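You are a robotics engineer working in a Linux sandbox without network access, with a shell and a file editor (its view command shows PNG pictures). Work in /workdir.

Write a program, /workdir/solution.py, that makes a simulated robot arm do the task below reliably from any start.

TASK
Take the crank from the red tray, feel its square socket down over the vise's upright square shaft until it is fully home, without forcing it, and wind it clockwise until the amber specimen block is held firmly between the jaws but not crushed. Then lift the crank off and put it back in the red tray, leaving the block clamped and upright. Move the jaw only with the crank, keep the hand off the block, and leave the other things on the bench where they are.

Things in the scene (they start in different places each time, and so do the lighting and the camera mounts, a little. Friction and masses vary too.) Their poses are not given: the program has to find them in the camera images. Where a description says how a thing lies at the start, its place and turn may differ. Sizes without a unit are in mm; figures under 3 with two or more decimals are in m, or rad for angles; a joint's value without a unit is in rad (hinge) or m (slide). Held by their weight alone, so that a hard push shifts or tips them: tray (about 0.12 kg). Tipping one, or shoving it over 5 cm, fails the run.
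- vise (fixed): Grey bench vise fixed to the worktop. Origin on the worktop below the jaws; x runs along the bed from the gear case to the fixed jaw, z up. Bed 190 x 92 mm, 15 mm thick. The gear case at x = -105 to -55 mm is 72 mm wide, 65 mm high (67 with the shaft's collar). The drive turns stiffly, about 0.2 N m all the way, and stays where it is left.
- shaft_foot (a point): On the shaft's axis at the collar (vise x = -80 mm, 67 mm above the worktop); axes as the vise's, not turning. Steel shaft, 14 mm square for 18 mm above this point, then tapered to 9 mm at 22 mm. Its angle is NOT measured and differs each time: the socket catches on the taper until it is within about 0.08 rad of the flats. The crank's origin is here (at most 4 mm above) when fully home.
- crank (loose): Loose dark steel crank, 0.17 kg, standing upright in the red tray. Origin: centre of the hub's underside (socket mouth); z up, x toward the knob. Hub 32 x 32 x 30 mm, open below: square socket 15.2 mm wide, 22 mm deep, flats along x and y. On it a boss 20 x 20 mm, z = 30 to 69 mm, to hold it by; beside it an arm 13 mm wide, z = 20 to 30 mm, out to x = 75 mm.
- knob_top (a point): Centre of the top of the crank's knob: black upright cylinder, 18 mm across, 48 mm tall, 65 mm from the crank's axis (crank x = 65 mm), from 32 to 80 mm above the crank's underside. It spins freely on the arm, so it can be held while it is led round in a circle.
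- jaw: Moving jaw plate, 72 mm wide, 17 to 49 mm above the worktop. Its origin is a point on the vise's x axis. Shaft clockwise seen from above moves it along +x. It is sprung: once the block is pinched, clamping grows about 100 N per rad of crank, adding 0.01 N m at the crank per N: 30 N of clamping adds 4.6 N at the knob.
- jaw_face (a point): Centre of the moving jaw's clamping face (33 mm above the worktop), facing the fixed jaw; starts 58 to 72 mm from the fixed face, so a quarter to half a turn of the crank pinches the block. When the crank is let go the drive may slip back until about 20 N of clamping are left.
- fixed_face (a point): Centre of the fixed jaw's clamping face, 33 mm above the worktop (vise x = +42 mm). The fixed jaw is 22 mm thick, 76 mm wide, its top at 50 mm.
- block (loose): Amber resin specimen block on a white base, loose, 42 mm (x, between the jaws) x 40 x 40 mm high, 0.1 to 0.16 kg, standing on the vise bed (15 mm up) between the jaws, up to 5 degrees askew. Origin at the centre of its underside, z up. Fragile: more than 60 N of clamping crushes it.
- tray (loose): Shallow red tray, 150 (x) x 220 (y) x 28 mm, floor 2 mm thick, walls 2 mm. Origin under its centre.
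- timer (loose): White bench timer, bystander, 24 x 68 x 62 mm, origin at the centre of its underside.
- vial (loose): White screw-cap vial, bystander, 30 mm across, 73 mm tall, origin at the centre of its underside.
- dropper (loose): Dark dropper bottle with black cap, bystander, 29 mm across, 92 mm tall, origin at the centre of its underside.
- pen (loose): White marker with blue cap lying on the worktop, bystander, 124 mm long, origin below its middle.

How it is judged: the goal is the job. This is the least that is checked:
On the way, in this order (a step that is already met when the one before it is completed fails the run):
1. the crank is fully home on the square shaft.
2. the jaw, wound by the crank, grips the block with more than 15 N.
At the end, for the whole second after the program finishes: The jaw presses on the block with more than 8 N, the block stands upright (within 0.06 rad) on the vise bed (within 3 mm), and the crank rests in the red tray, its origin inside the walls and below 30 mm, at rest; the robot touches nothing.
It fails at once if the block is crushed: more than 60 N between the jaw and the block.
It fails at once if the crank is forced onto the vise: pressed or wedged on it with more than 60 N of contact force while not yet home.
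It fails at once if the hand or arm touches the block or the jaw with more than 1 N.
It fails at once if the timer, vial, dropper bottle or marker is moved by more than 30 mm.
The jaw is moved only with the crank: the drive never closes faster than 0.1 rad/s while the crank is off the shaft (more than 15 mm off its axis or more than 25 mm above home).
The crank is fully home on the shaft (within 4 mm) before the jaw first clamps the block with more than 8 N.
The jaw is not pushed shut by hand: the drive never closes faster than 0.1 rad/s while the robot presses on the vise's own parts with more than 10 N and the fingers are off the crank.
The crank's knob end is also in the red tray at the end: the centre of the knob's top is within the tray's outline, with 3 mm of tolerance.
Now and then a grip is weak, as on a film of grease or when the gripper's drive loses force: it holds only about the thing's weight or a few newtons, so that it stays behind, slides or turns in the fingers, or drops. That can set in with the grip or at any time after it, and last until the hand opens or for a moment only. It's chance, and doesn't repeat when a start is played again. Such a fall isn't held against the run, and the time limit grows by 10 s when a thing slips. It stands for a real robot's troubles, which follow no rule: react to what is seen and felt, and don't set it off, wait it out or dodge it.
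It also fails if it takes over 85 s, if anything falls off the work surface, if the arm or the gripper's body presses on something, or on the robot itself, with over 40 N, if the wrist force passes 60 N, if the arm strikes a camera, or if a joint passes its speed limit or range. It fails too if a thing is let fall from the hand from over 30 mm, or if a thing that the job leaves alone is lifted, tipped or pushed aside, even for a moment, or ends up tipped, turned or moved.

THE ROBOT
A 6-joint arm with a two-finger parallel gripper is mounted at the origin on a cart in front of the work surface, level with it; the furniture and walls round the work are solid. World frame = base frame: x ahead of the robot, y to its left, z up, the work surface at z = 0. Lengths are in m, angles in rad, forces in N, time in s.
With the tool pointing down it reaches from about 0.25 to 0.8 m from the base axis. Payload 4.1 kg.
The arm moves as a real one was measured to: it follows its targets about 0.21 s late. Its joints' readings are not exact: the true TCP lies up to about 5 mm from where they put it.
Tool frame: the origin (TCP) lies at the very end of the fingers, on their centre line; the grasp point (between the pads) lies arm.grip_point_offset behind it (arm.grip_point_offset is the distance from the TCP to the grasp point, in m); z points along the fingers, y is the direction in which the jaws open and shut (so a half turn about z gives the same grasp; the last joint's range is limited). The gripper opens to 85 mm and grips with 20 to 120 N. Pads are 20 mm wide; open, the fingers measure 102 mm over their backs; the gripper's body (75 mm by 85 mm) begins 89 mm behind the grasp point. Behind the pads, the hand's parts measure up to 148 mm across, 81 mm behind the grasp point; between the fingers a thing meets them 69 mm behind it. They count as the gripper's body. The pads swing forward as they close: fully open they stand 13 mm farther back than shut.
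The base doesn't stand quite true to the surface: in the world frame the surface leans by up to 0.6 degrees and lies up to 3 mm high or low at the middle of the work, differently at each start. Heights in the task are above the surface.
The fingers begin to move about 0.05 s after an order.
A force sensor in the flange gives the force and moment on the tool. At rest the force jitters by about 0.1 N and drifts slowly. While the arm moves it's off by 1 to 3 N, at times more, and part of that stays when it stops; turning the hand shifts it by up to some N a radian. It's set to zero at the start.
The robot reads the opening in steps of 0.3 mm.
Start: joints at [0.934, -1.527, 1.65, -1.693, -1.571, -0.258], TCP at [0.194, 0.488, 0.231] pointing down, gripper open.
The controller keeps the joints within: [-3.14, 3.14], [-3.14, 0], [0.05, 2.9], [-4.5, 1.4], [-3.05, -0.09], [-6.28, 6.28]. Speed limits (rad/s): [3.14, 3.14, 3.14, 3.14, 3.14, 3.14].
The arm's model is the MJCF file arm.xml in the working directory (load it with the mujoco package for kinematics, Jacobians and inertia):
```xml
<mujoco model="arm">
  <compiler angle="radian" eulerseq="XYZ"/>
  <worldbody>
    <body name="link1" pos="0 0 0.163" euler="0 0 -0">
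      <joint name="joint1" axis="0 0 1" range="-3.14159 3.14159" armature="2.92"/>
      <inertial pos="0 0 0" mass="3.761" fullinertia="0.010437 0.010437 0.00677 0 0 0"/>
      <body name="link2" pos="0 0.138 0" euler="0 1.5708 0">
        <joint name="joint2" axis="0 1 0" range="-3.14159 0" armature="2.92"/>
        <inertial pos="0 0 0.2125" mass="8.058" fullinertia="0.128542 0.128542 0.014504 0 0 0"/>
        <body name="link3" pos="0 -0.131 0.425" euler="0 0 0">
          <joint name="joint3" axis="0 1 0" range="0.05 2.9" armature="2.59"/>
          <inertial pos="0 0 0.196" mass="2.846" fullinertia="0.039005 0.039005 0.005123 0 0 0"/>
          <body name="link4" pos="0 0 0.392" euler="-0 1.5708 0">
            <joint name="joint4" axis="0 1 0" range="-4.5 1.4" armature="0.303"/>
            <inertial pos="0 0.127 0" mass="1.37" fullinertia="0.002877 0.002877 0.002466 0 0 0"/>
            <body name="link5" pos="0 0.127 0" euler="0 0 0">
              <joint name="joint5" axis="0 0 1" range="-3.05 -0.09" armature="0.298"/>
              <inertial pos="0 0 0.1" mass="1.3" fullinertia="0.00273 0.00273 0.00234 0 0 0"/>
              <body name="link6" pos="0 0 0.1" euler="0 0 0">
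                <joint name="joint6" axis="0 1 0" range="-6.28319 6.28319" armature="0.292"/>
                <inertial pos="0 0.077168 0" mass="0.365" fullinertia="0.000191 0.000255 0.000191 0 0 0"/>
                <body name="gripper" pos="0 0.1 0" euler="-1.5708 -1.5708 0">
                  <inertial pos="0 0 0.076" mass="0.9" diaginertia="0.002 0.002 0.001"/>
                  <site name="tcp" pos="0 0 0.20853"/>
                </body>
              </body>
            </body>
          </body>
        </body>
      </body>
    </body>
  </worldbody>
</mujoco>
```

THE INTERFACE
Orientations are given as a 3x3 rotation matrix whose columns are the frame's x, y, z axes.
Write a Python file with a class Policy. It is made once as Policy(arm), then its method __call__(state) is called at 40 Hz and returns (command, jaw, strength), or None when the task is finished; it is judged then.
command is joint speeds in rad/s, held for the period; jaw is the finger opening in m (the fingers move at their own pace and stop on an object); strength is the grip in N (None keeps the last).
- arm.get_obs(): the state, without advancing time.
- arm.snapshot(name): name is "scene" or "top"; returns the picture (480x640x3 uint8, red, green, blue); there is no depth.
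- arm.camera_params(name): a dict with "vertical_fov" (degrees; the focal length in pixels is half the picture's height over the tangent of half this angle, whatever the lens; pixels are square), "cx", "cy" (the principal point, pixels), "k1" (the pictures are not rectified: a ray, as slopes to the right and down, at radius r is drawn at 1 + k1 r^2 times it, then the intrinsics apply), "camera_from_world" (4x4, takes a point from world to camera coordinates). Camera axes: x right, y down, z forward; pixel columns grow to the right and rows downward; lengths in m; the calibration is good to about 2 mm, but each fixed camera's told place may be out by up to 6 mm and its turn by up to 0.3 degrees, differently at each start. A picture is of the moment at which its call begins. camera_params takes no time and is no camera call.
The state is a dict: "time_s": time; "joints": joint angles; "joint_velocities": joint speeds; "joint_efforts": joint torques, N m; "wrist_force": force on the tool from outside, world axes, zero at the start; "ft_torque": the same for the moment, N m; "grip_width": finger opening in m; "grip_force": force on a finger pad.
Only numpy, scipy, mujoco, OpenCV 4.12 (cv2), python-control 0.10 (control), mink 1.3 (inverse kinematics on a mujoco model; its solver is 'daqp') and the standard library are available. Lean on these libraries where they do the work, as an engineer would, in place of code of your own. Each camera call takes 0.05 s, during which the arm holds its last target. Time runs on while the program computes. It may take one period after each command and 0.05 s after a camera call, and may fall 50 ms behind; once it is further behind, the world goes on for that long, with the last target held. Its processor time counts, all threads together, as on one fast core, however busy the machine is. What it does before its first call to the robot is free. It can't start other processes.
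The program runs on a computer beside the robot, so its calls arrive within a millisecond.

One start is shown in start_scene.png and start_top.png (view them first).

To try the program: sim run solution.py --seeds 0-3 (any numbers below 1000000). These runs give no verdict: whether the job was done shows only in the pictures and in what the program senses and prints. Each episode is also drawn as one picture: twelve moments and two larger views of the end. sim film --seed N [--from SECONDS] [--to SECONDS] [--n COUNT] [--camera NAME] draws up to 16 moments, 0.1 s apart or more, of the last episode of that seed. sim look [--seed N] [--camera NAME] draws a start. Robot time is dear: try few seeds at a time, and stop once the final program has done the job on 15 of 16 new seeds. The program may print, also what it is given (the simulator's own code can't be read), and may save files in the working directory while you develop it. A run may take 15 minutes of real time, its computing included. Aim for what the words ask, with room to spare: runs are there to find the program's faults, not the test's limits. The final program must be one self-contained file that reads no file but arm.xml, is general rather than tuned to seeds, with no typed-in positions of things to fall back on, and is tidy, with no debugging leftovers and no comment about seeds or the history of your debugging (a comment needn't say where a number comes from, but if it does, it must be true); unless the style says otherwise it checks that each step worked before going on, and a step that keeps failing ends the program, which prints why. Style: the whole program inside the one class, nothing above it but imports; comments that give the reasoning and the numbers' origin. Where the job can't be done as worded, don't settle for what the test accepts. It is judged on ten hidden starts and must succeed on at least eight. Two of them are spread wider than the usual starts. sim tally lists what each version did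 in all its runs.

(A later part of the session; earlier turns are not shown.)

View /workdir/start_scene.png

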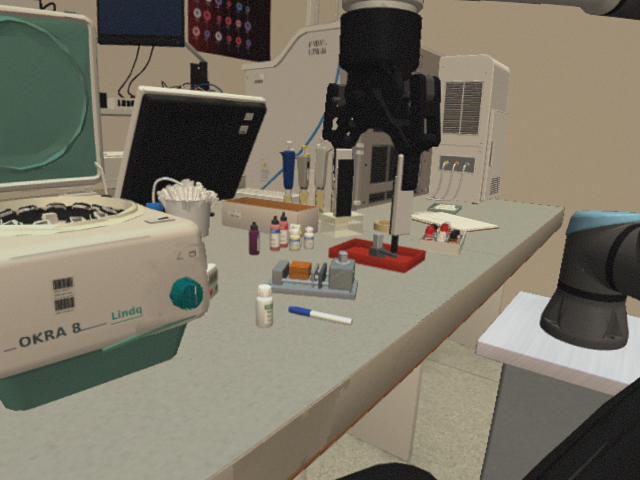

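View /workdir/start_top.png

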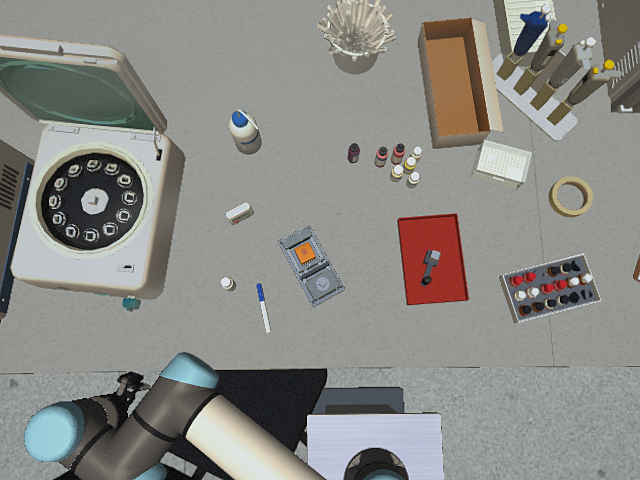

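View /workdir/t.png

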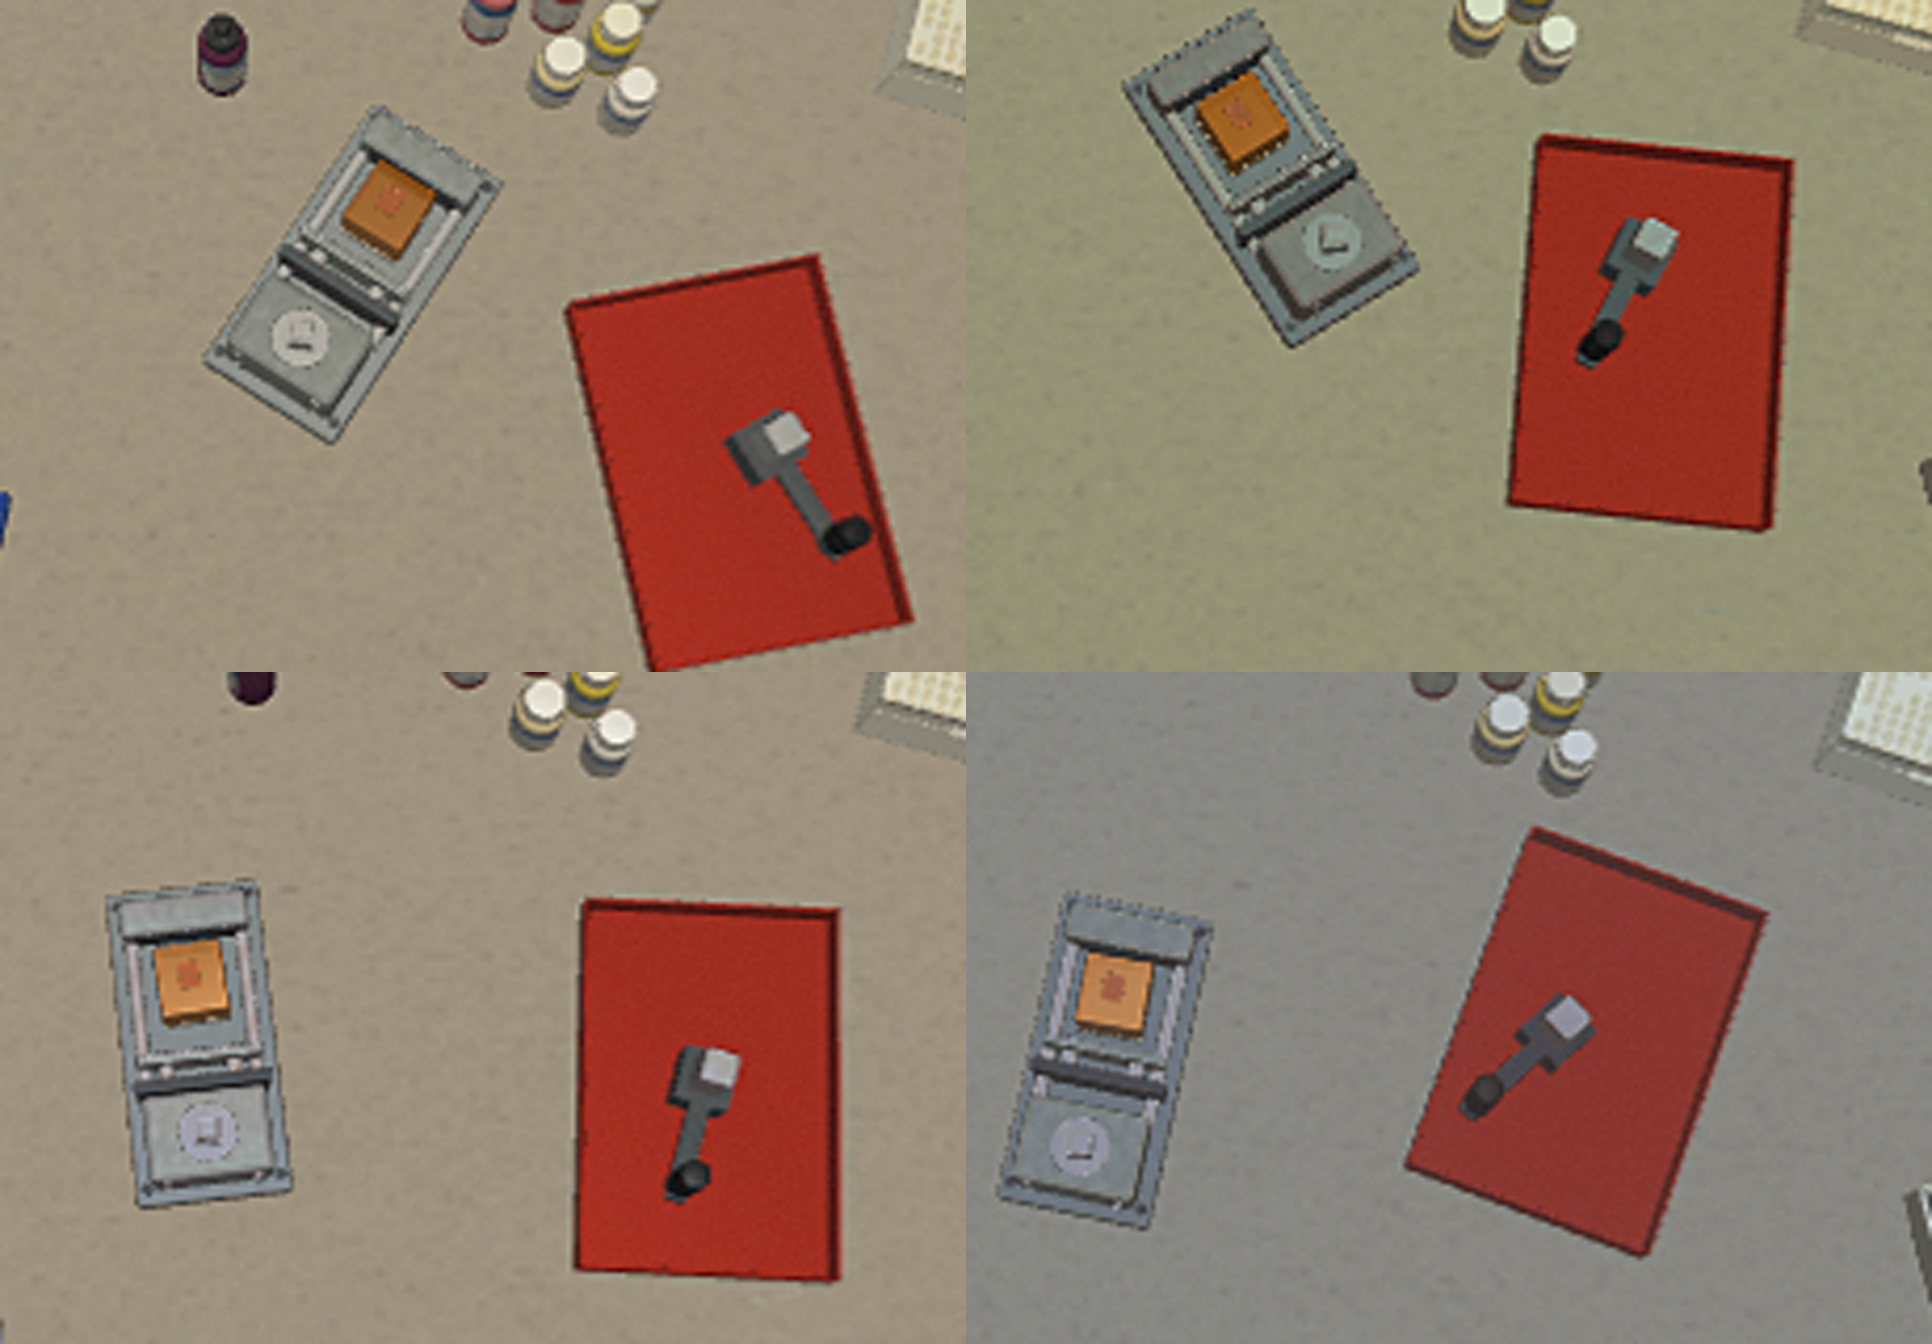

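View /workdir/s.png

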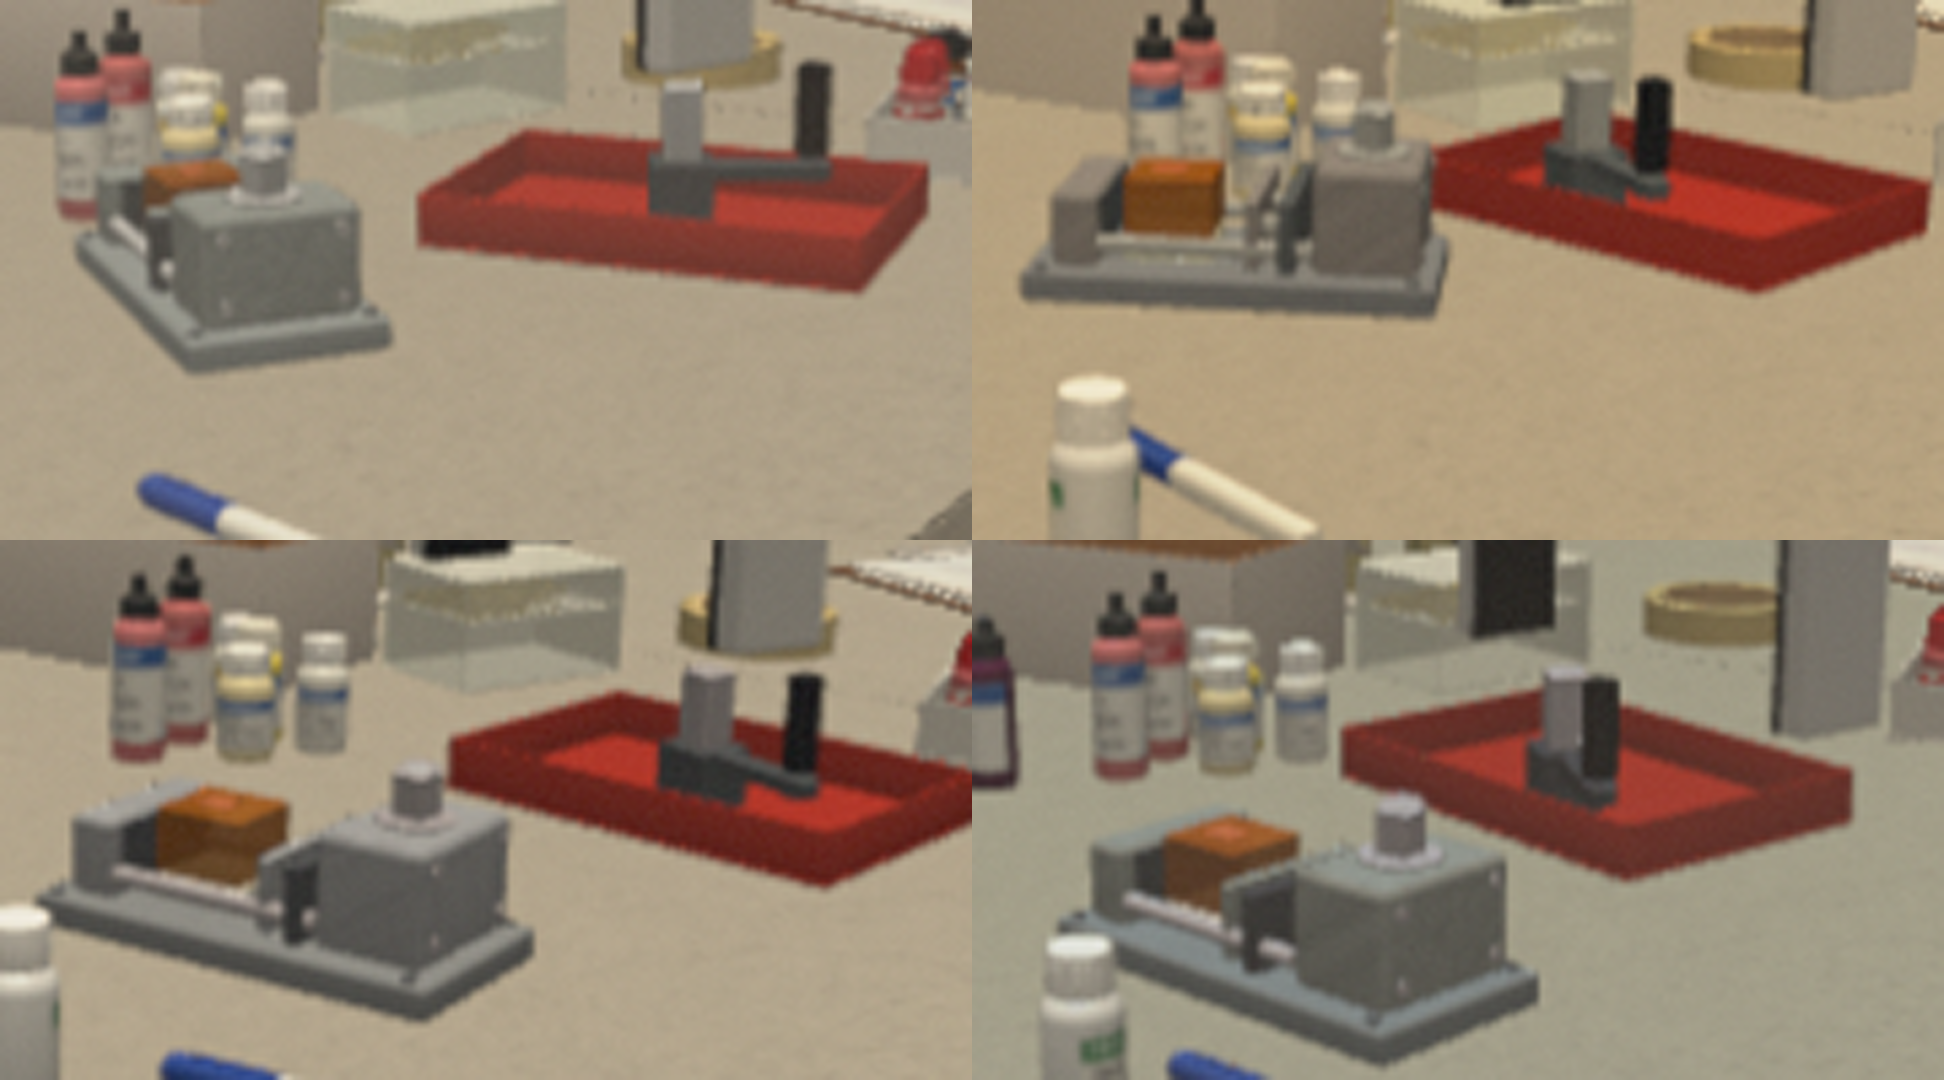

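```bash
cd /workdir; cat > vis.py <<'E'
import itertools
import cv2, numpy as np
from scipy import ndimage, optimize
class V:
    def project(self, points):
        cam = self.camera
        pose = np.asarray(cam["camera_from_world"])
        local = points @ pose[:3, :3].T + pose[:3, 3]
        slope = local[..., :2] / local[..., 2:]
        slope = slope * (1 + cam["k1"] * (slope ** 2).sum(-1, keepdims=True))
        focal = 240 / np.tan(np.radians(cam["vertical_fov"]) / 2)
        return focal * slope + [cam["cx"], cam["cy"]]
    def unproject(self, pixels, height):
        cam = self.camera
        focal = 240 / np.tan(np.radians(cam["vertical_fov"]) / 2)
        matrix = np.array([[focal, 0, cam["cx"]], [0, focal, cam["cy"]], [0, 0, 1]])
        slope = cv2.undistortPoints(np.asarray(pixels, float).reshape(-1, 1, 2), matrix, np.array([cam["k1"], 0, 0, 0]))[:, 0]
        pose = np.linalg.inv(cam["camera_from_world"])
        rays = np.c_[slope, np.ones(len(slope))] @ pose[:3, :3].T
        return (pose[:3, 3] + rays * (height - pose[2, 3]) / rays[:, 2:])[:, :2]
    @staticmethod
    def place(pose, points):
        pose=np.asarray(pose,float); points=np.asarray(points,float)
        x,y,yaw=(pose[...,i,None] for i in range(3))
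        c,s=np.cos(yaw),np.sin(yaw)
        px,py,pz=points.T
        return np.stack([x+c*px-s*py,y+s*px+c*py,pz+0*x],-1)
    def patches(self, mask, height):
        for c in cv2.findContours(mask.astype(np.uint8), cv2.RETR_EXTERNAL, cv2.CHAIN_APPROX_NONE)[0]:
            if len(c)>30:
                centre,size,ang=cv2.minAreaRect((1000*self.unproject(c,height)).astype(np.float32))
                if size[0]>size[1]: size,ang=size[::-1],ang+90
                yield np.r_[np.array(centre)/1000,np.radians(ang)],np.array(size)/1000
if __name__=='__main__':
    import pickle
    out=[]
    for i in range(8):
        d=pickle.load(open(f'data/s{i}.pkl','rb'));v=V();v.camera=d['top'][1];im=d['top'][0][0]
        h,s,val=cv2.split(cv2.cvtColor(im,cv2.COLOR_RGB2HSV))
        red=((h<6)|(h>172))&(s>110)&(val>35)
        amb=(h>=7)&(h<=22)&(s>130)&(val>70)
        print(i,[(p.round(3),z.round(3)) for p,z in v.patches(red,.028) if z[0]>.05])
        A=[(p,z) for p,z in v.patches(amb,.055)]
        print('   ',[(p.round(3),z.round(3)) for p,z in A])
        p,z=min(A,key=lambda a:np.abs(a[1]-.044).sum())
        u=v.project(np.r_[p[:2]+.012,.055]).astype(int);print('   hsv',h[u[1],u[0]],s[u[1],u[0]],val[u[1],u[0]],'bench',h[330,330],s[330,330],val[330,330])
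        p[2]=(p[2]+np.pi/4)%(np.pi/2)-np.pi/4
        row=[]
        for zz in (.015,.066):
            X,Y=np.meshgrid(np.arange(-.15,.09,.0005),np.arange(.07,-.07,-.0005))
            uv=v.project(v.place(p,np.c_[X.ravel(),Y.ravel(),X.ravel()*0+zz])).reshape(*X.shape,2).astype(np.float32)
            row.append(cv2.remap(im,uv,None,cv2.INTER_CUBIC))
        out.append(np.hstack(row))
    cv2.imwrite('t.png',np.vstack([np.hstack(out[i:i+2]) for i in range(0,8,2)])[...,::-1])
E
python vis.py; python -c "import matplotlib; print(matplotlib.__version__)"
```

View /workdir/t.png

```text
0 [(array([ 0.513, -0.17 ,  1.761]), array([0.155, 0.22 ]))]
    [(array([0.656, 0.029, 0.985]), array([0.04 , 0.047])), (array([ 1.006, -0.238,  1.656]), array([0.13 , 0.327]))]
   hsv 14 189 154 bench 20 56 159
1 [(array([ 0.551, -0.16 ,  1.448]), array([0.15 , 0.221]))]
    [(array([0.674, 0.075, 2.125]), array([0.038, 0.044])), (array([ 0.994, -0.226,  1.664]), array([0.132, 0.326]))]
   hsv 14 203 152 bench 27 54 150
2 [(array([ 0.553, -0.12 ,  1.51 ]), array([0.152, 0.222]))]
    [(array([0.657, 0.034, 1.059]), array([0.039, 0.047])), (array([ 1.007, -0.235,  1.656]), array([0.13 , 0.329]))]
   hsv 15 230 144 bench 22 36 156
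3 [(array([ 0.516, -0.169,  1.505]), array([0.151, 0.222]))]
    [(array([0.577, 0.132, 1.708]), array([0.038, 0.045])), (array([ 1.004, -0.24 ,  1.657]), array([0.131, 0.33 ]))]
   hsv 15 159 185 bench 16 50 159
4 [(array([ 0.517, -0.102,  1.504]), array([0.152, 0.218]))]
    [(array([0.613, 0.064, 1.125]), array([0.039, 0.042])), (array([ 0.968, -0.22 ,  1.654]), array([0.102, 0.274])), (array([ 0.994, -0.233,  1.659]), array([0.13 , 0.324]))]
   hsv 14 195 179 bench 50 11 134
5 [(array([ 0.481, -0.161,  1.504]), array([0.15, 0.22]))]
    [(array([0.651, 0.121, 1.25 ]), array([0.039, 0.042])), (array([ 0.997, -0.235,  1.656]), array([0.129, 0.325]))]
   hsv 14 180 181 bench 60 9 139
6 [(array([ 0.558, -0.132,  1.26 ]), array([0.15 , 0.223]))]
    [(array([0.564, 0.148, 1.445]), array([0.039, 0.041])), (array([ 0.885, -0.303,  1.577]), array([0.02 , 0.078])), (array([ 0.978, -0.223,  1.666]), array([0.104, 0.277])), (array([ 1.04 , -0.232,  1.678]), array([0.129, 0.25 ]))]
   hsv 13 144 189 bench 43 13 137
7 [(array([ 0.509, -0.131,  1.405]), array([0.15 , 0.222]))]
    [(array([ 0.492, -0.636,  1.442]), array([0.016, 0.065])), (array([0.687, 0.034, 1.316]), array([0.039, 0.047])), (array([ 0.982, -0.226,  1.66 ]), array([0.108, 0.287])), (array([ 1.003, -0.237,  1.67 ]), array([0.13, 0.33]))]
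   hsv 14 183 192 bench 23 17 134
3.11.2
```

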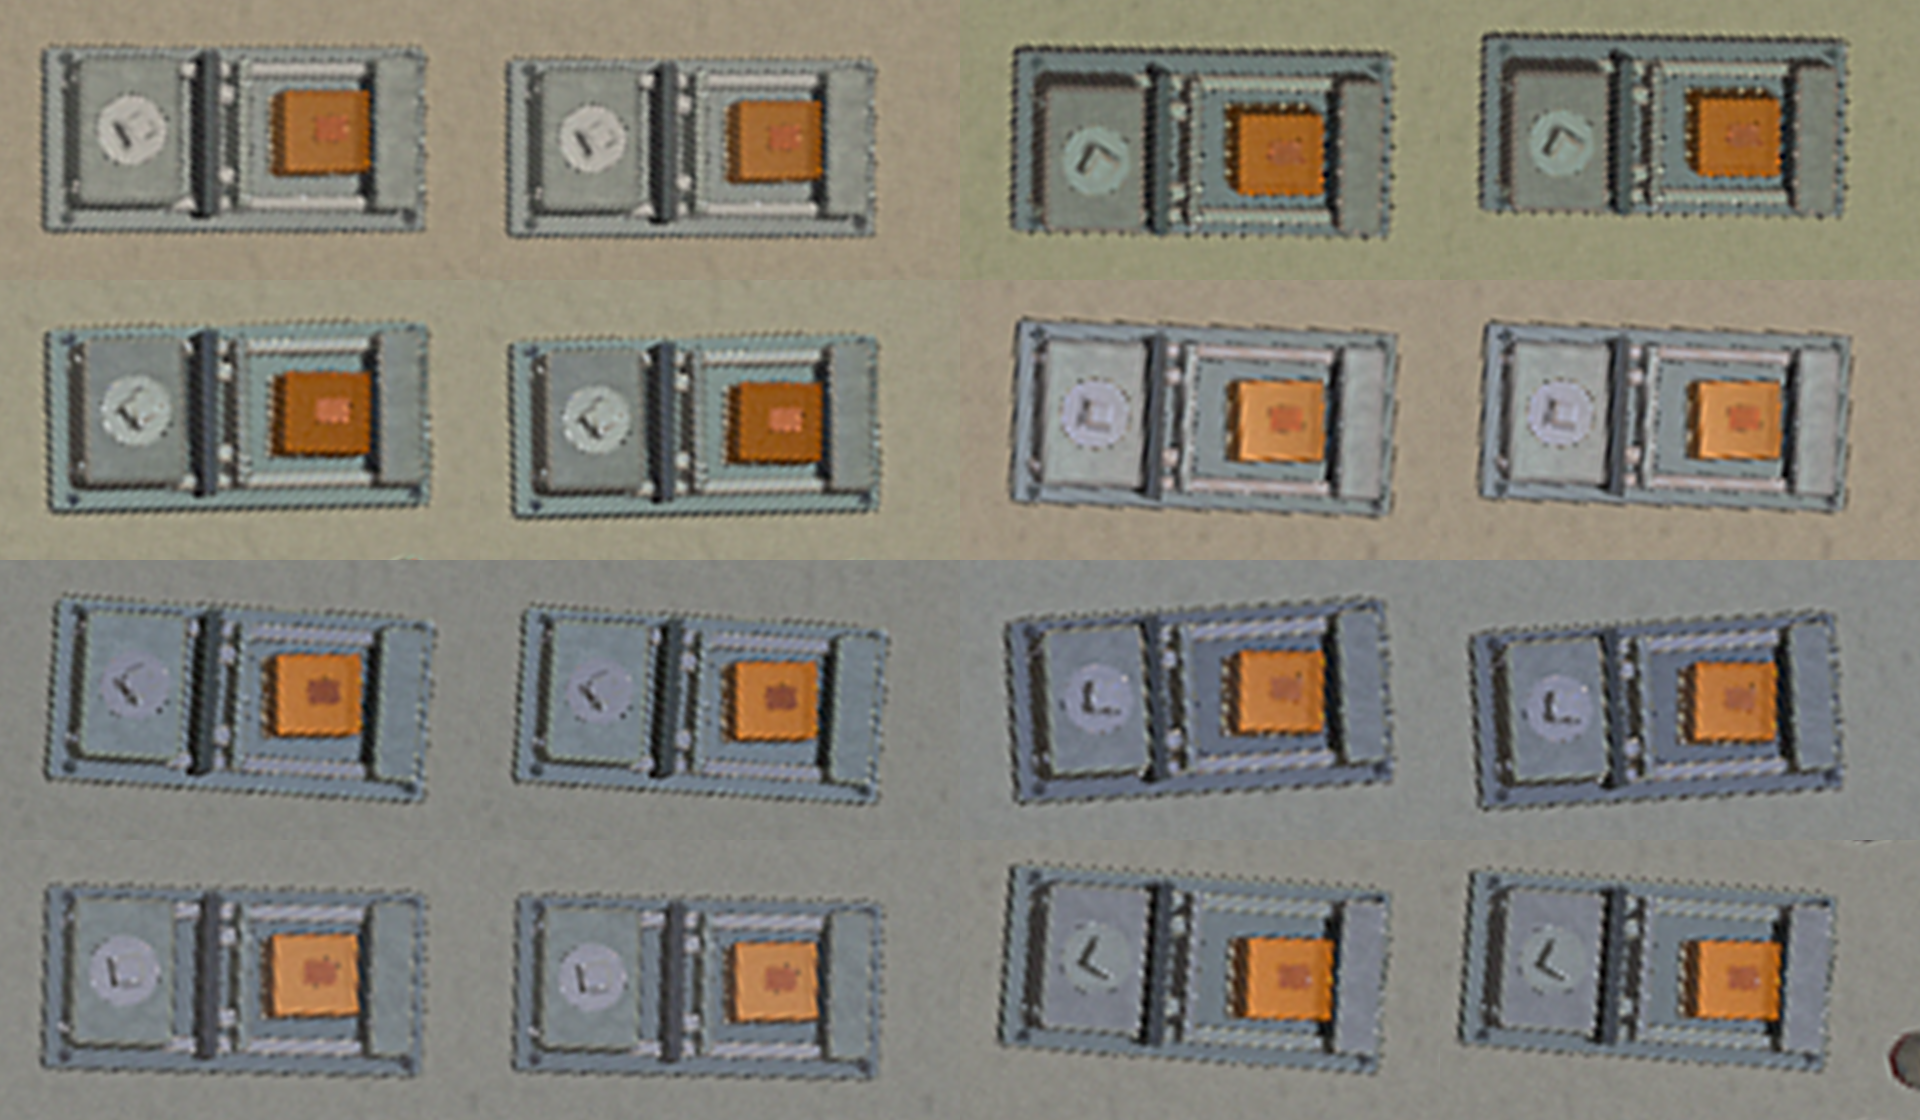

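```bash
cd /workdir; cat > vis2.py <<'E'
from vis import *
import time
class W(V):
    VISE = ((-120, 70, 46, 0, 15), (-105, -55, 36, 15, 65), (42, 64, 38, 15, 50))
    CRANK = ((-16, 16, 16, 0, 30), (-10, 10, 10, 30, 69), (16, 75, 6.5, 20, 30), (56, 74, 4, 32, 80), (61,69,9,32,80),(58,72,7,32,80))
    TRAY = ((-75,75,110,0,28),)
    @staticmethod
    def corners(shape):
        return np.array([c for x0,x1,y,z0,z1 in shape for c in itertools.product((x0,x1),(-y,y),(z0,z1))])/1000
    def fit(self, shape, mask, guesses):
        corners=self.corners(shape); zoom=4
        spread=self.project(self.place(guesses,corners)).reshape(-1,2)
        low=np.maximum(spread.min(0).astype(int)-10,0); high=spread.max(0).astype(int)+10
        seen=cv2.resize(mask[low[1]:high[1],low[0]:high[0]].astype(np.float32),None,fx=zoom,fy=zoom)
        def cost(pose):
            drawn=np.zeros(seen.shape,np.uint8)
            px=((self.project(self.place(pose,corners))-low+.5)*zoom-.5)
            for box in np.round(16*px).astype(np.int32).reshape(-1,8,2):
                cv2.fillConvexPoly(drawn,cv2.convexHull(box),1,shift=4)
            rim=cv2.dilate(drawn,np.ones((4*zoom+1,)*2,np.uint8))-drawn
            return cv2.mean(seen,rim)[0]-cv2.mean(seen,drawn)[0]
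        start=min(guesses,key=cost)
        r=optimize.minimize(cost,start,method='Nelder-Mead',options=dict(initial_simplex=start+np.vstack([np.zeros(3),np.diag([.004,.004,.08])]),xatol=3e-4,fatol=1e-3,maxfev=150))
        return r.x,-r.fun
    def look(self,im):
        h,s,val=cv2.split(cv2.cvtColor(im,cv2.COLOR_RGB2HSV))
        red=((h<7)|(h>170))&(s>100)&(val>35)
        amb=(h>=7)&(h<=22)&(s>115)&(val>70)
        p,z=min(self.patches(red,.028),key=lambda a:np.abs(a[1]-[.15,.22]).sum())
        tray,ts=p,np.abs(z-[.15,.22]).sum()
        inside=np.zeros(red.shape,np.uint8)
        cv2.fillConvexPoly(inside,cv2.convexHull(np.round(self.project(self.place(tray,self.corners(self.TRAY)))).astype(np.int32)),1)
        m=(cv2.erode(inside,np.ones((5,5)))>0)&~red
        c=max(self.patches(m,.04),key=lambda a:a[1].prod())[0]
        g=np.array([[c[0]-.03*np.cos(a),c[1]-.03*np.sin(a),a] for a in np.arange(-np.pi,np.pi,.15)])
        crank,cs=self.fit(self.CRANK,m,g)
        b,z=min(self.patches(amb,.055),key=lambda a:np.abs(a[1]-[.04,.042]).sum())
        u,v=self.project(np.r_[b[:2],.055]).astype(int)
        bench=np.median(im[max(v-70,0):v+70,max(u-70,0):u+70],(0,1))
        m=(np.linalg.norm(im-bench,axis=2)>.07*np.linalg.norm(bench))&~red
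        m=ndimage.binary_fill_holes(cv2.morphologyEx(m.astype(np.uint8),cv2.MORPH_CLOSE,np.ones((3,3))))
        g=np.array([[b[0]-.012*np.cos(a),b[1]-.012*np.sin(a),a] for a in np.arange(-np.pi,np.pi,.15)])
        vise,vs=self.fit(self.VISE,m,g)
        self.m=m
        return tray,crank,vise,(ts,cs,vs)
if __name__=='__main__':
    import pickle
    out=[]
    for i in range(8):
        d=pickle.load(open(f'data/s{i}.pkl','rb'));v=W();v.camera=d['top'][1];im=d['top'][0][0]
        t=time.process_time();tray,crank,vise,sc=v.look(im);print(i,tray.round(4),crank.round(4),vise.round(4),np.round(sc,3),time.process_time()-t)
        row=[]
        for p,zz,sh,src in ((vise,.015,v.VISE[0],np.dstack([v.m]*3).astype(np.uint8)*200),(vise,.065,v.VISE[1],im),(crank+[0,0,0],.069,v.CRANK[1],im),(crank,.03,v.CRANK[2],im)):
            X,Y=np.meshgrid(np.arange(-.14,.0999,.0005),np.arange(.06,-.0599,-.0005))
            uv=v.project(v.place(p,np.c_[X.ravel(),Y.ravel(),X.ravel()*0+zz])).reshape(*X.shape,2).astype(np.float32)
            r=cv2.remap(src,uv,None,cv2.INTER_CUBIC)
            cv2.rectangle(r,(280+2*sh[0],int(120-2*sh[2])),(280+2*sh[1],int(120+2*sh[2])),(0,255,0))
            if zz==.065: cv2.circle(r,(120,120),32,(255,0,0))
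            row.append(r)
        out.append(np.hstack(row))
    cv2.imwrite('t.png',np.vstack(out)[...,::-1])
E
python vis2.py
```

View /workdir/t.png

```text
0 [ 0.5131 -0.1703  1.7593] [ 0.5222 -0.1912 -2.6304] [ 0.6496  0.0348 -0.5875] [0.007 0.857 0.913] 0.08294502999999998
1 [ 0.5511 -0.16    1.4481] [ 0.5972 -0.1567  2.6204] [0.6715 0.071  0.538 ] [0.002 0.848 0.92 ] 0.24330169999999995
2 [ 0.5534 -0.1198  1.5097] [ 0.5878 -0.1174 -2.7736] [ 0.6522  0.0396 -0.4949] [0.005 0.837 0.9  ] 0.24038552000000002
3 [ 0.5163 -0.1699  1.5109] [ 0.5214 -0.1694  2.8229] [0.5739 0.1317 0.0991] [0.005 0.834 0.898] 0.24460826999999985
4 [ 0.5169 -0.102   1.5037] [ 0.5005 -0.0923 -2.7746] [ 0.6068  0.0657 -0.5106] [0.003 0.842 0.915] 0.27730045000000025
5 [ 0.4809 -0.161   1.5028] [ 0.4722 -0.1441  2.9318] [ 0.6457  0.1243 -0.2598] [0.    0.839 0.897] 0.22242573000000032
6 [ 0.5578 -0.1324  1.2595] [ 0.562  -0.1149  2.3642] [ 0.5553  0.1491 -0.1484] [0.004 0.879 0.892] 0.2442540000000002
7 [ 0.5089 -0.1306  1.4063] [ 0.5343 -0.139  -2.8445] [ 0.68    0.0402 -0.3266] [0.002 0.837 0.879] 0.2677428599999998
```

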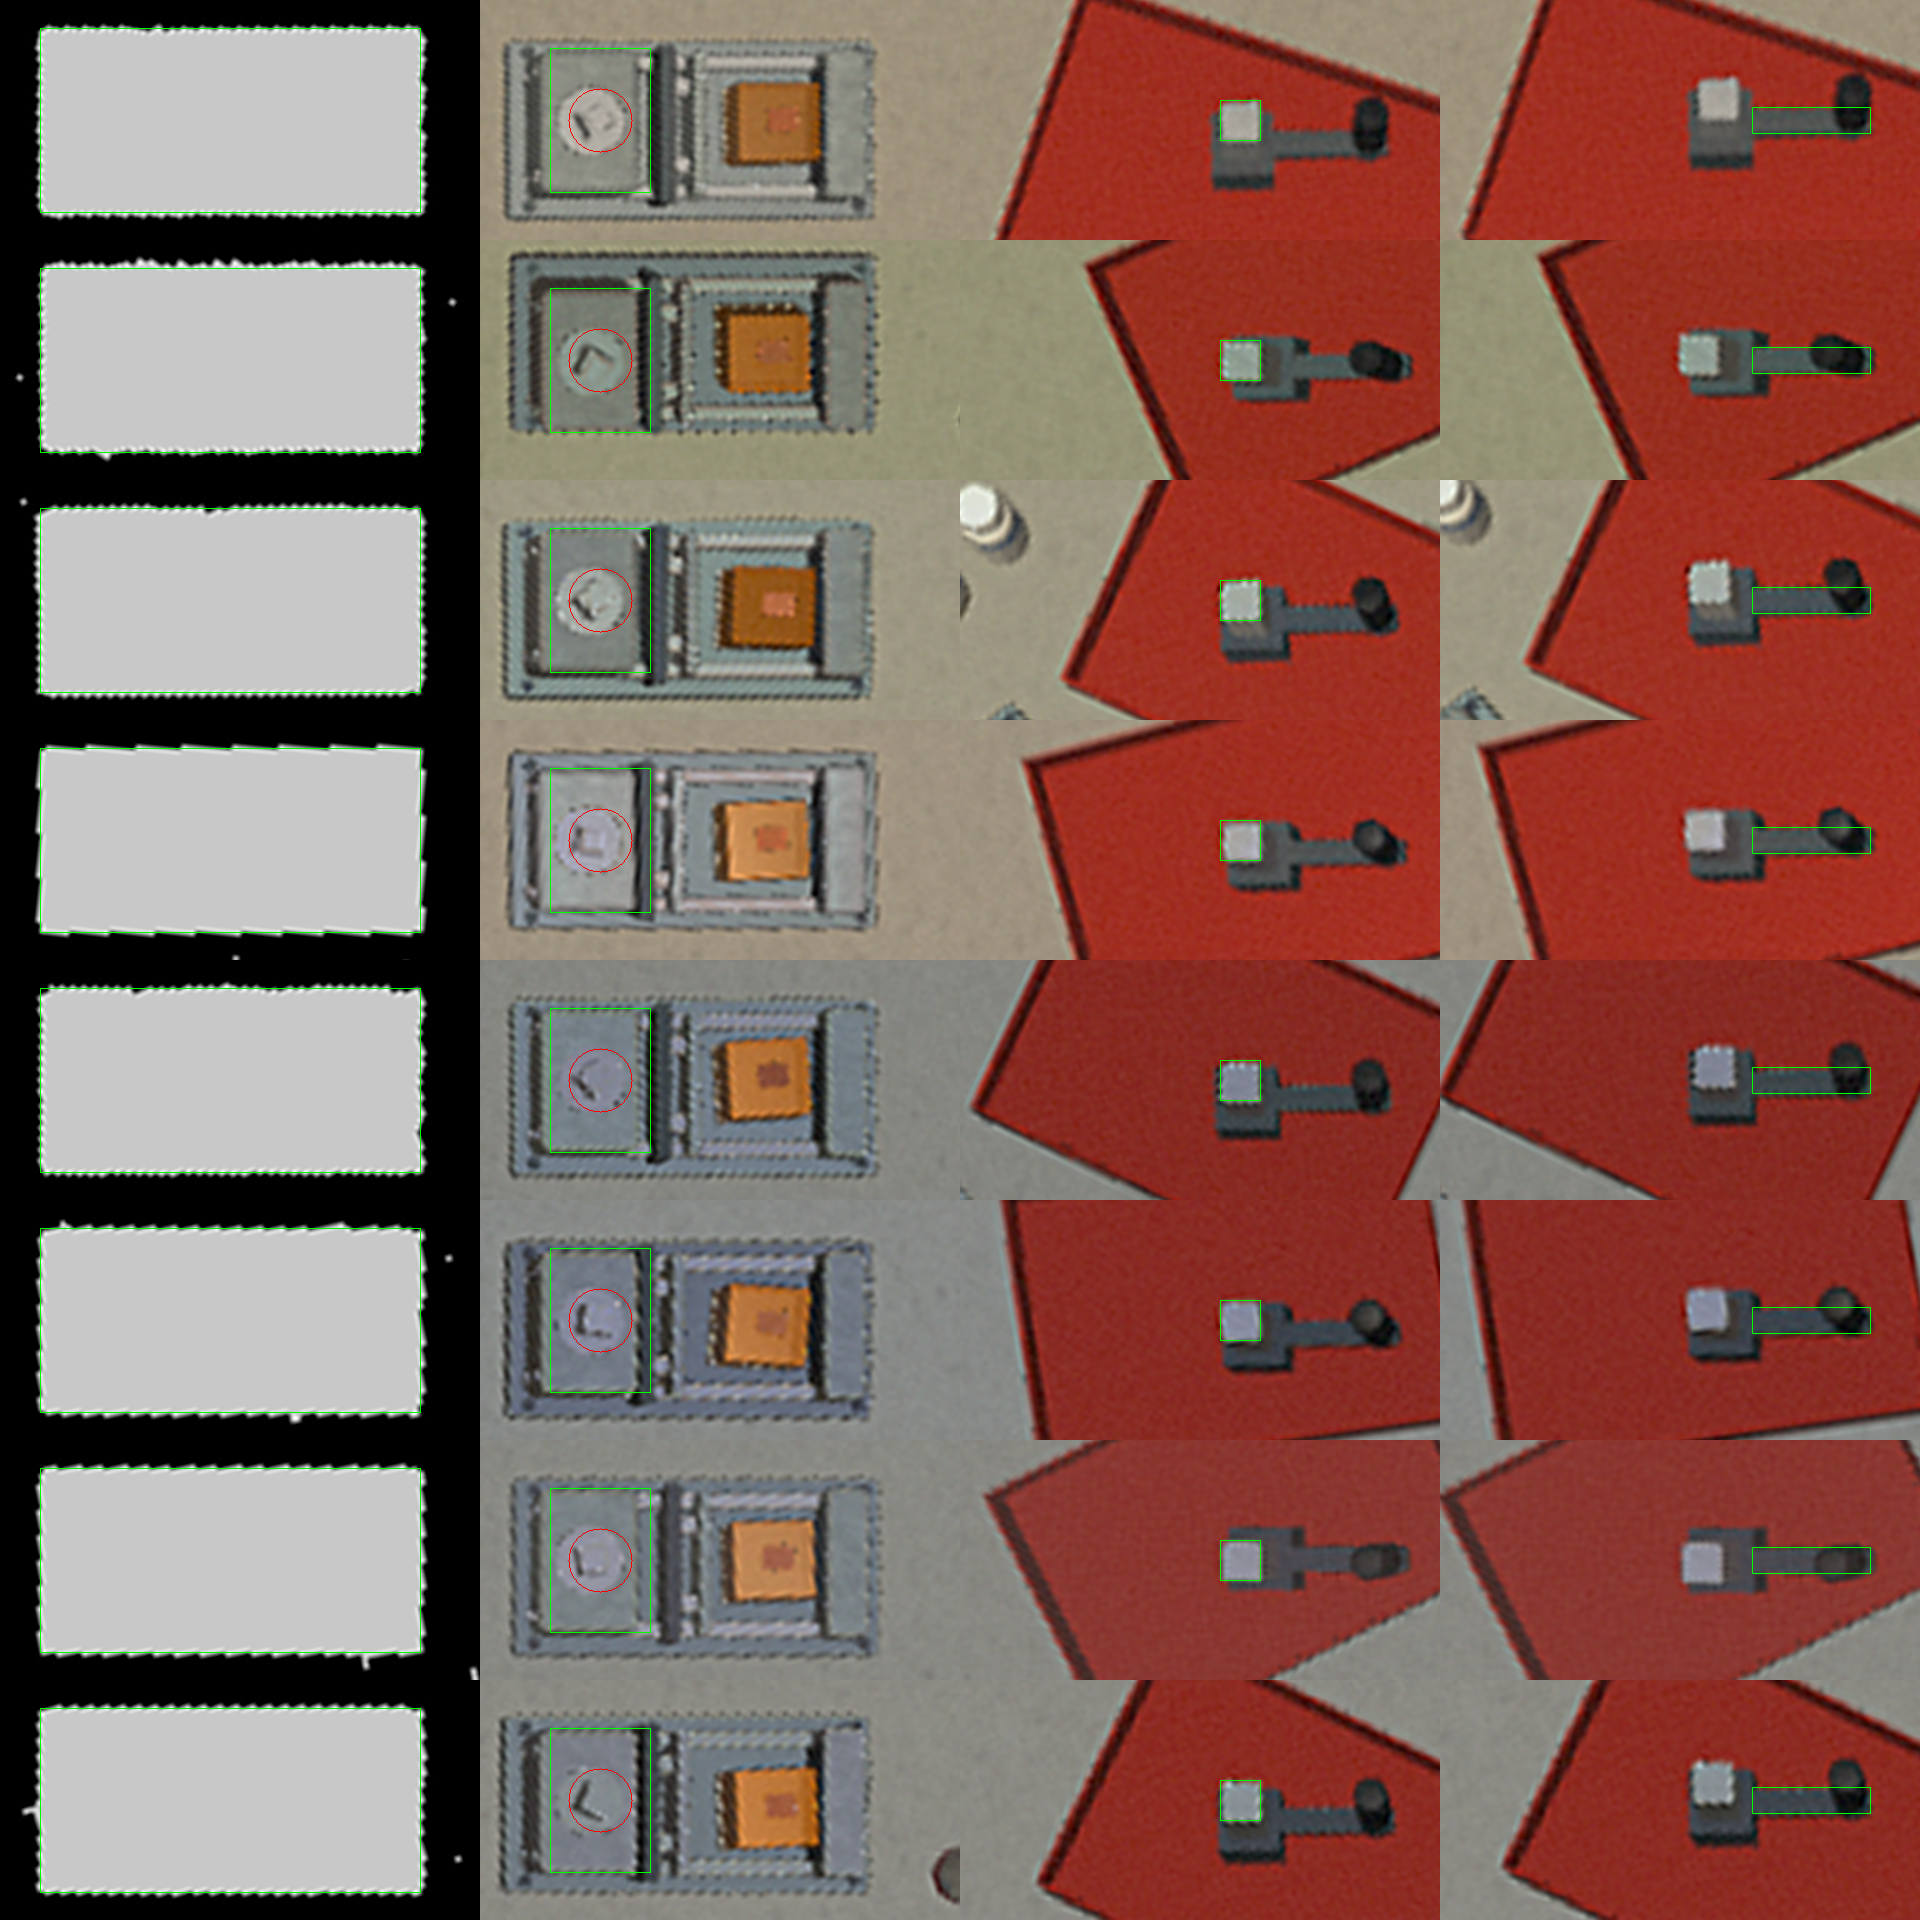

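```bash
cd /workdir; sed -i 's/(-120, 70, 46/(-118, 72, 46/' vis2.py
cat > base.py <<'E'
import mujoco, mink, pickle
class B(W):
    DT=.025
    def __init__(s,arm):
        s.arm=arm; s.camera=arm.camera_params('top')
        s.model=mujoco.MjModel.from_xml_path('arm.xml')
        s.ordered=mink.Configuration(s.model); s.measured=mink.Configuration(s.model)
        s.task=mink.FrameTask('tcp','site',1.,.3)
        s.jaw=.085;s.strength=40;s.log=[];s.gen=None;s.tag=''
    def __call__(s,st):
        s.st=st;s.measured.update(st['joints'])
        T=s.measured.get_transform_frame_to_world('tcp','site');s.pos=T.translation();R=T.rotation().as_matrix()
        yaw=np.arctan2(R[1,0],R[0,0])
        if s.gen is None:
            s.ordered.update(st['joints']);s.target=np.r_[s.pos,yaw];s.gen=s.job()
        s.yaw=s.target[3]+(yaw-s.target[3]+np.pi)%(2*np.pi)-np.pi
        s.F=st['wrist_force'];s.M=st['ft_torque'];s.t=st['time_s']
        s.log.append((s.tag,np.r_[s.t,s.target,s.pos,s.yaw,s.F,s.M,st['grip_width'],st['grip_force'],s.ordered.q,st['joints'],st['joint_efforts']]))
        try: next(s.gen)
        except StopIteration:
            pickle.dump(s.log,open('data/log.pkl','wb'));return None
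        c,n=np.cos(s.target[3]),np.sin(s.target[3])
        s.task.set_target(mink.SE3.from_rotation_and_translation(mink.SO3.from_matrix(np.array([[c,n,0],[n,-c,0],[0,0,-1.]])),s.target[:3]))
        q=s.ordered.q
        for _ in range(2): s.ordered.integrate_inplace(mink.solve_ik(s.ordered,[s.task],s.DT,'daqp',damping=1e-8),s.DT)
        return (s.ordered.q-q)/s.DT,s.jaw,s.strength
    def wait(s,t):
        for _ in range(round(t/s.DT)): yield
    def move(s,goal,v=.3,w=1.2):
        a=s.target.copy();d=np.array(goal)-a;L=np.linalg.norm(d[:3])
        T=max(L/v,abs(d[3])/w,np.sqrt(L*3),.2);n=int(np.ceil(T/s.DT))
        for i in range(1,n+1):
            u=i/n;s.target=a+d*u**3*(10-15*u+6*u*u);yield
    def touch(s,d,v,L,thr=4):
        yield from s.wait(.5);f0=s.F.copy();a=s.target.copy();d=np.array(d)
        for i in range(int(L/v/s.DT)):
            s.target[:3]+=d*v*s.DT;yield
            if (f0-s.F)@d>thr:break
        p=s.pos.copy();yield from s.wait(.5);print(s.tag,p,s.F-f0)
        return p
E
cat > e1.py <<'E'
class Policy(B):
    def job(s):
        tray,crank,vise,sc=s.look(s.arm.snapshot('top'));print(s.target)
        s.jaw=0;yaw=vise[2]+np.pi*round((s.target[3]-vise[2])/np.pi)
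        P=lambda x,y,z:np.r_[s.place(vise,[[x,y,z]])[0],yaw]
        ex=np.array([np.cos(vise[2]),np.sin(vise[2]),0]);ey=np.array([-ex[1],ex[0],0]);o=P(-.08,0,0)[:3]
        r={}
        for s.tag,x,y,d in (('left',-.08,.06,-ey),('rear',-.13,0,ex),('right',-.08,-.06,ey)):
            yield from s.move(P(x,y,.11));yield from s.move(P(x,y,.052))
            p=yield from s.touch(d,.004,.03);r[s.tag]=p;print((p-o)@ex,(p-o)@ey)
            yield from s.move(s.target-np.r_[d*.005,0]);yield from s.move(s.target+[0,0,.06,0])
        dy=((r['left']+r['right'])/2-o)@ey;dx=(r['rear']-o)@ex+.035
        s.tag='top';yield from s.move(P(-.08+dx,dy,.1));yield from s.touch([0,0,-1],.003,.025)
        yield from s.move(s.target+[0,0,.06,0]);s.tag='spin'
        yield from s.wait(.5);yield from s.move(s.target+[0,0,0,-3],w=.7);yield from s.wait(.6)
E
mk(){ (sed '/^if __name__/,$d' vis.py; sed '/^if __name__/,$d;/^from vis/d' vis2.py; cat base.py $1) > run.py; }; mk e1.py; time sim run run.py --seeds 0
cat > pl.py <<'E'
import pickle,sys,numpy as np,matplotlib;matplotlib.use('Agg');import matplotlib.pyplot as P
L=pickle.load(open(sys.argv[1],'rb'));A=np.array([l[1] for l in L]);tags=[l[0] for l in L]
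a,b=(float(x) for x in sys.argv[2:4]) if len(sys.argv)>2 else (0,999)
k=(A[:,0]>=a)&(A[:,0]<=b);tags=[x for x,y in zip(tags,k) if y];A=A[k];t=A[:,0]
f,ax=P.subplots(7,1,figsize=(18,14),sharex=True)
m=np.median(A[:,1:3],0)
ax[0].plot(t,1e3*(A[:,1:3]-m),'--');ax[0].plot(t,1e3*(A[:,5:7]-m));ax[1].plot(t,1e3*A[:,[3,7]]);ax[2].plot(t,A[:,[4,8]]);ax[3].plot(t,A[:,9:12]);ax[4].plot(t,A[:,12:14]);ax[5].plot(t,A[:,14]);ax[6].plot(t,A[:,15]*1e3,t,A[:,16])
for x,n in zip(ax,'xy z yaw F Mxy Mz grip'.split()):x.grid();x.set_ylabel(n)
for i in range(len(t)):
    if i==0 or tags[i]!=tags[i-1]: ax[0].text(t[i],ax[0].get_ylim()[1],tags[i],rotation=30);[x.axvline(t[i],c='k',lw=.4) for x in ax]
P.tight_layout();P.savefig('p.png',dpi=90)
E
python pl.py data/log.pkl
```

View /workdir/p.png

```text
seed 0: ran (33.0 s)
  peaks (forces smoothed over 0.04 s; joint_speed as a share of its limit): {'wrist_N': 13.6, 'joint_speed': 0.72}
  printed:
    [0.1941417  0.4877685  0.23114848 1.19201167]
    left [0.60271208 0.11190331 0.05202059] [ 6.75056557  6.03163375 -4.13019467]
    -1.258157155355529e-05 0.03828740706797379
    rear [0.54820613 0.10205999 0.05198099] [-10.34836651   3.65561466   8.17464417]
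    -0.040045754572185524 1.0337998335119108e-05
    right [0.55482672 0.03945227 0.05196768] [-6.43703649 -6.09318442  3.4237896 ]
    1.2402185045435847e-05 -0.04855819626223926
    top [0.57460408 0.07846782 0.08918337] [-4.60309375  0.18360105 10.34918716]
seed 0 drawn, picture: /workdir/pics/film_9_0.png
1 run

real	0m24.063s
user	0m0.012s
sys	0m0.016s
```

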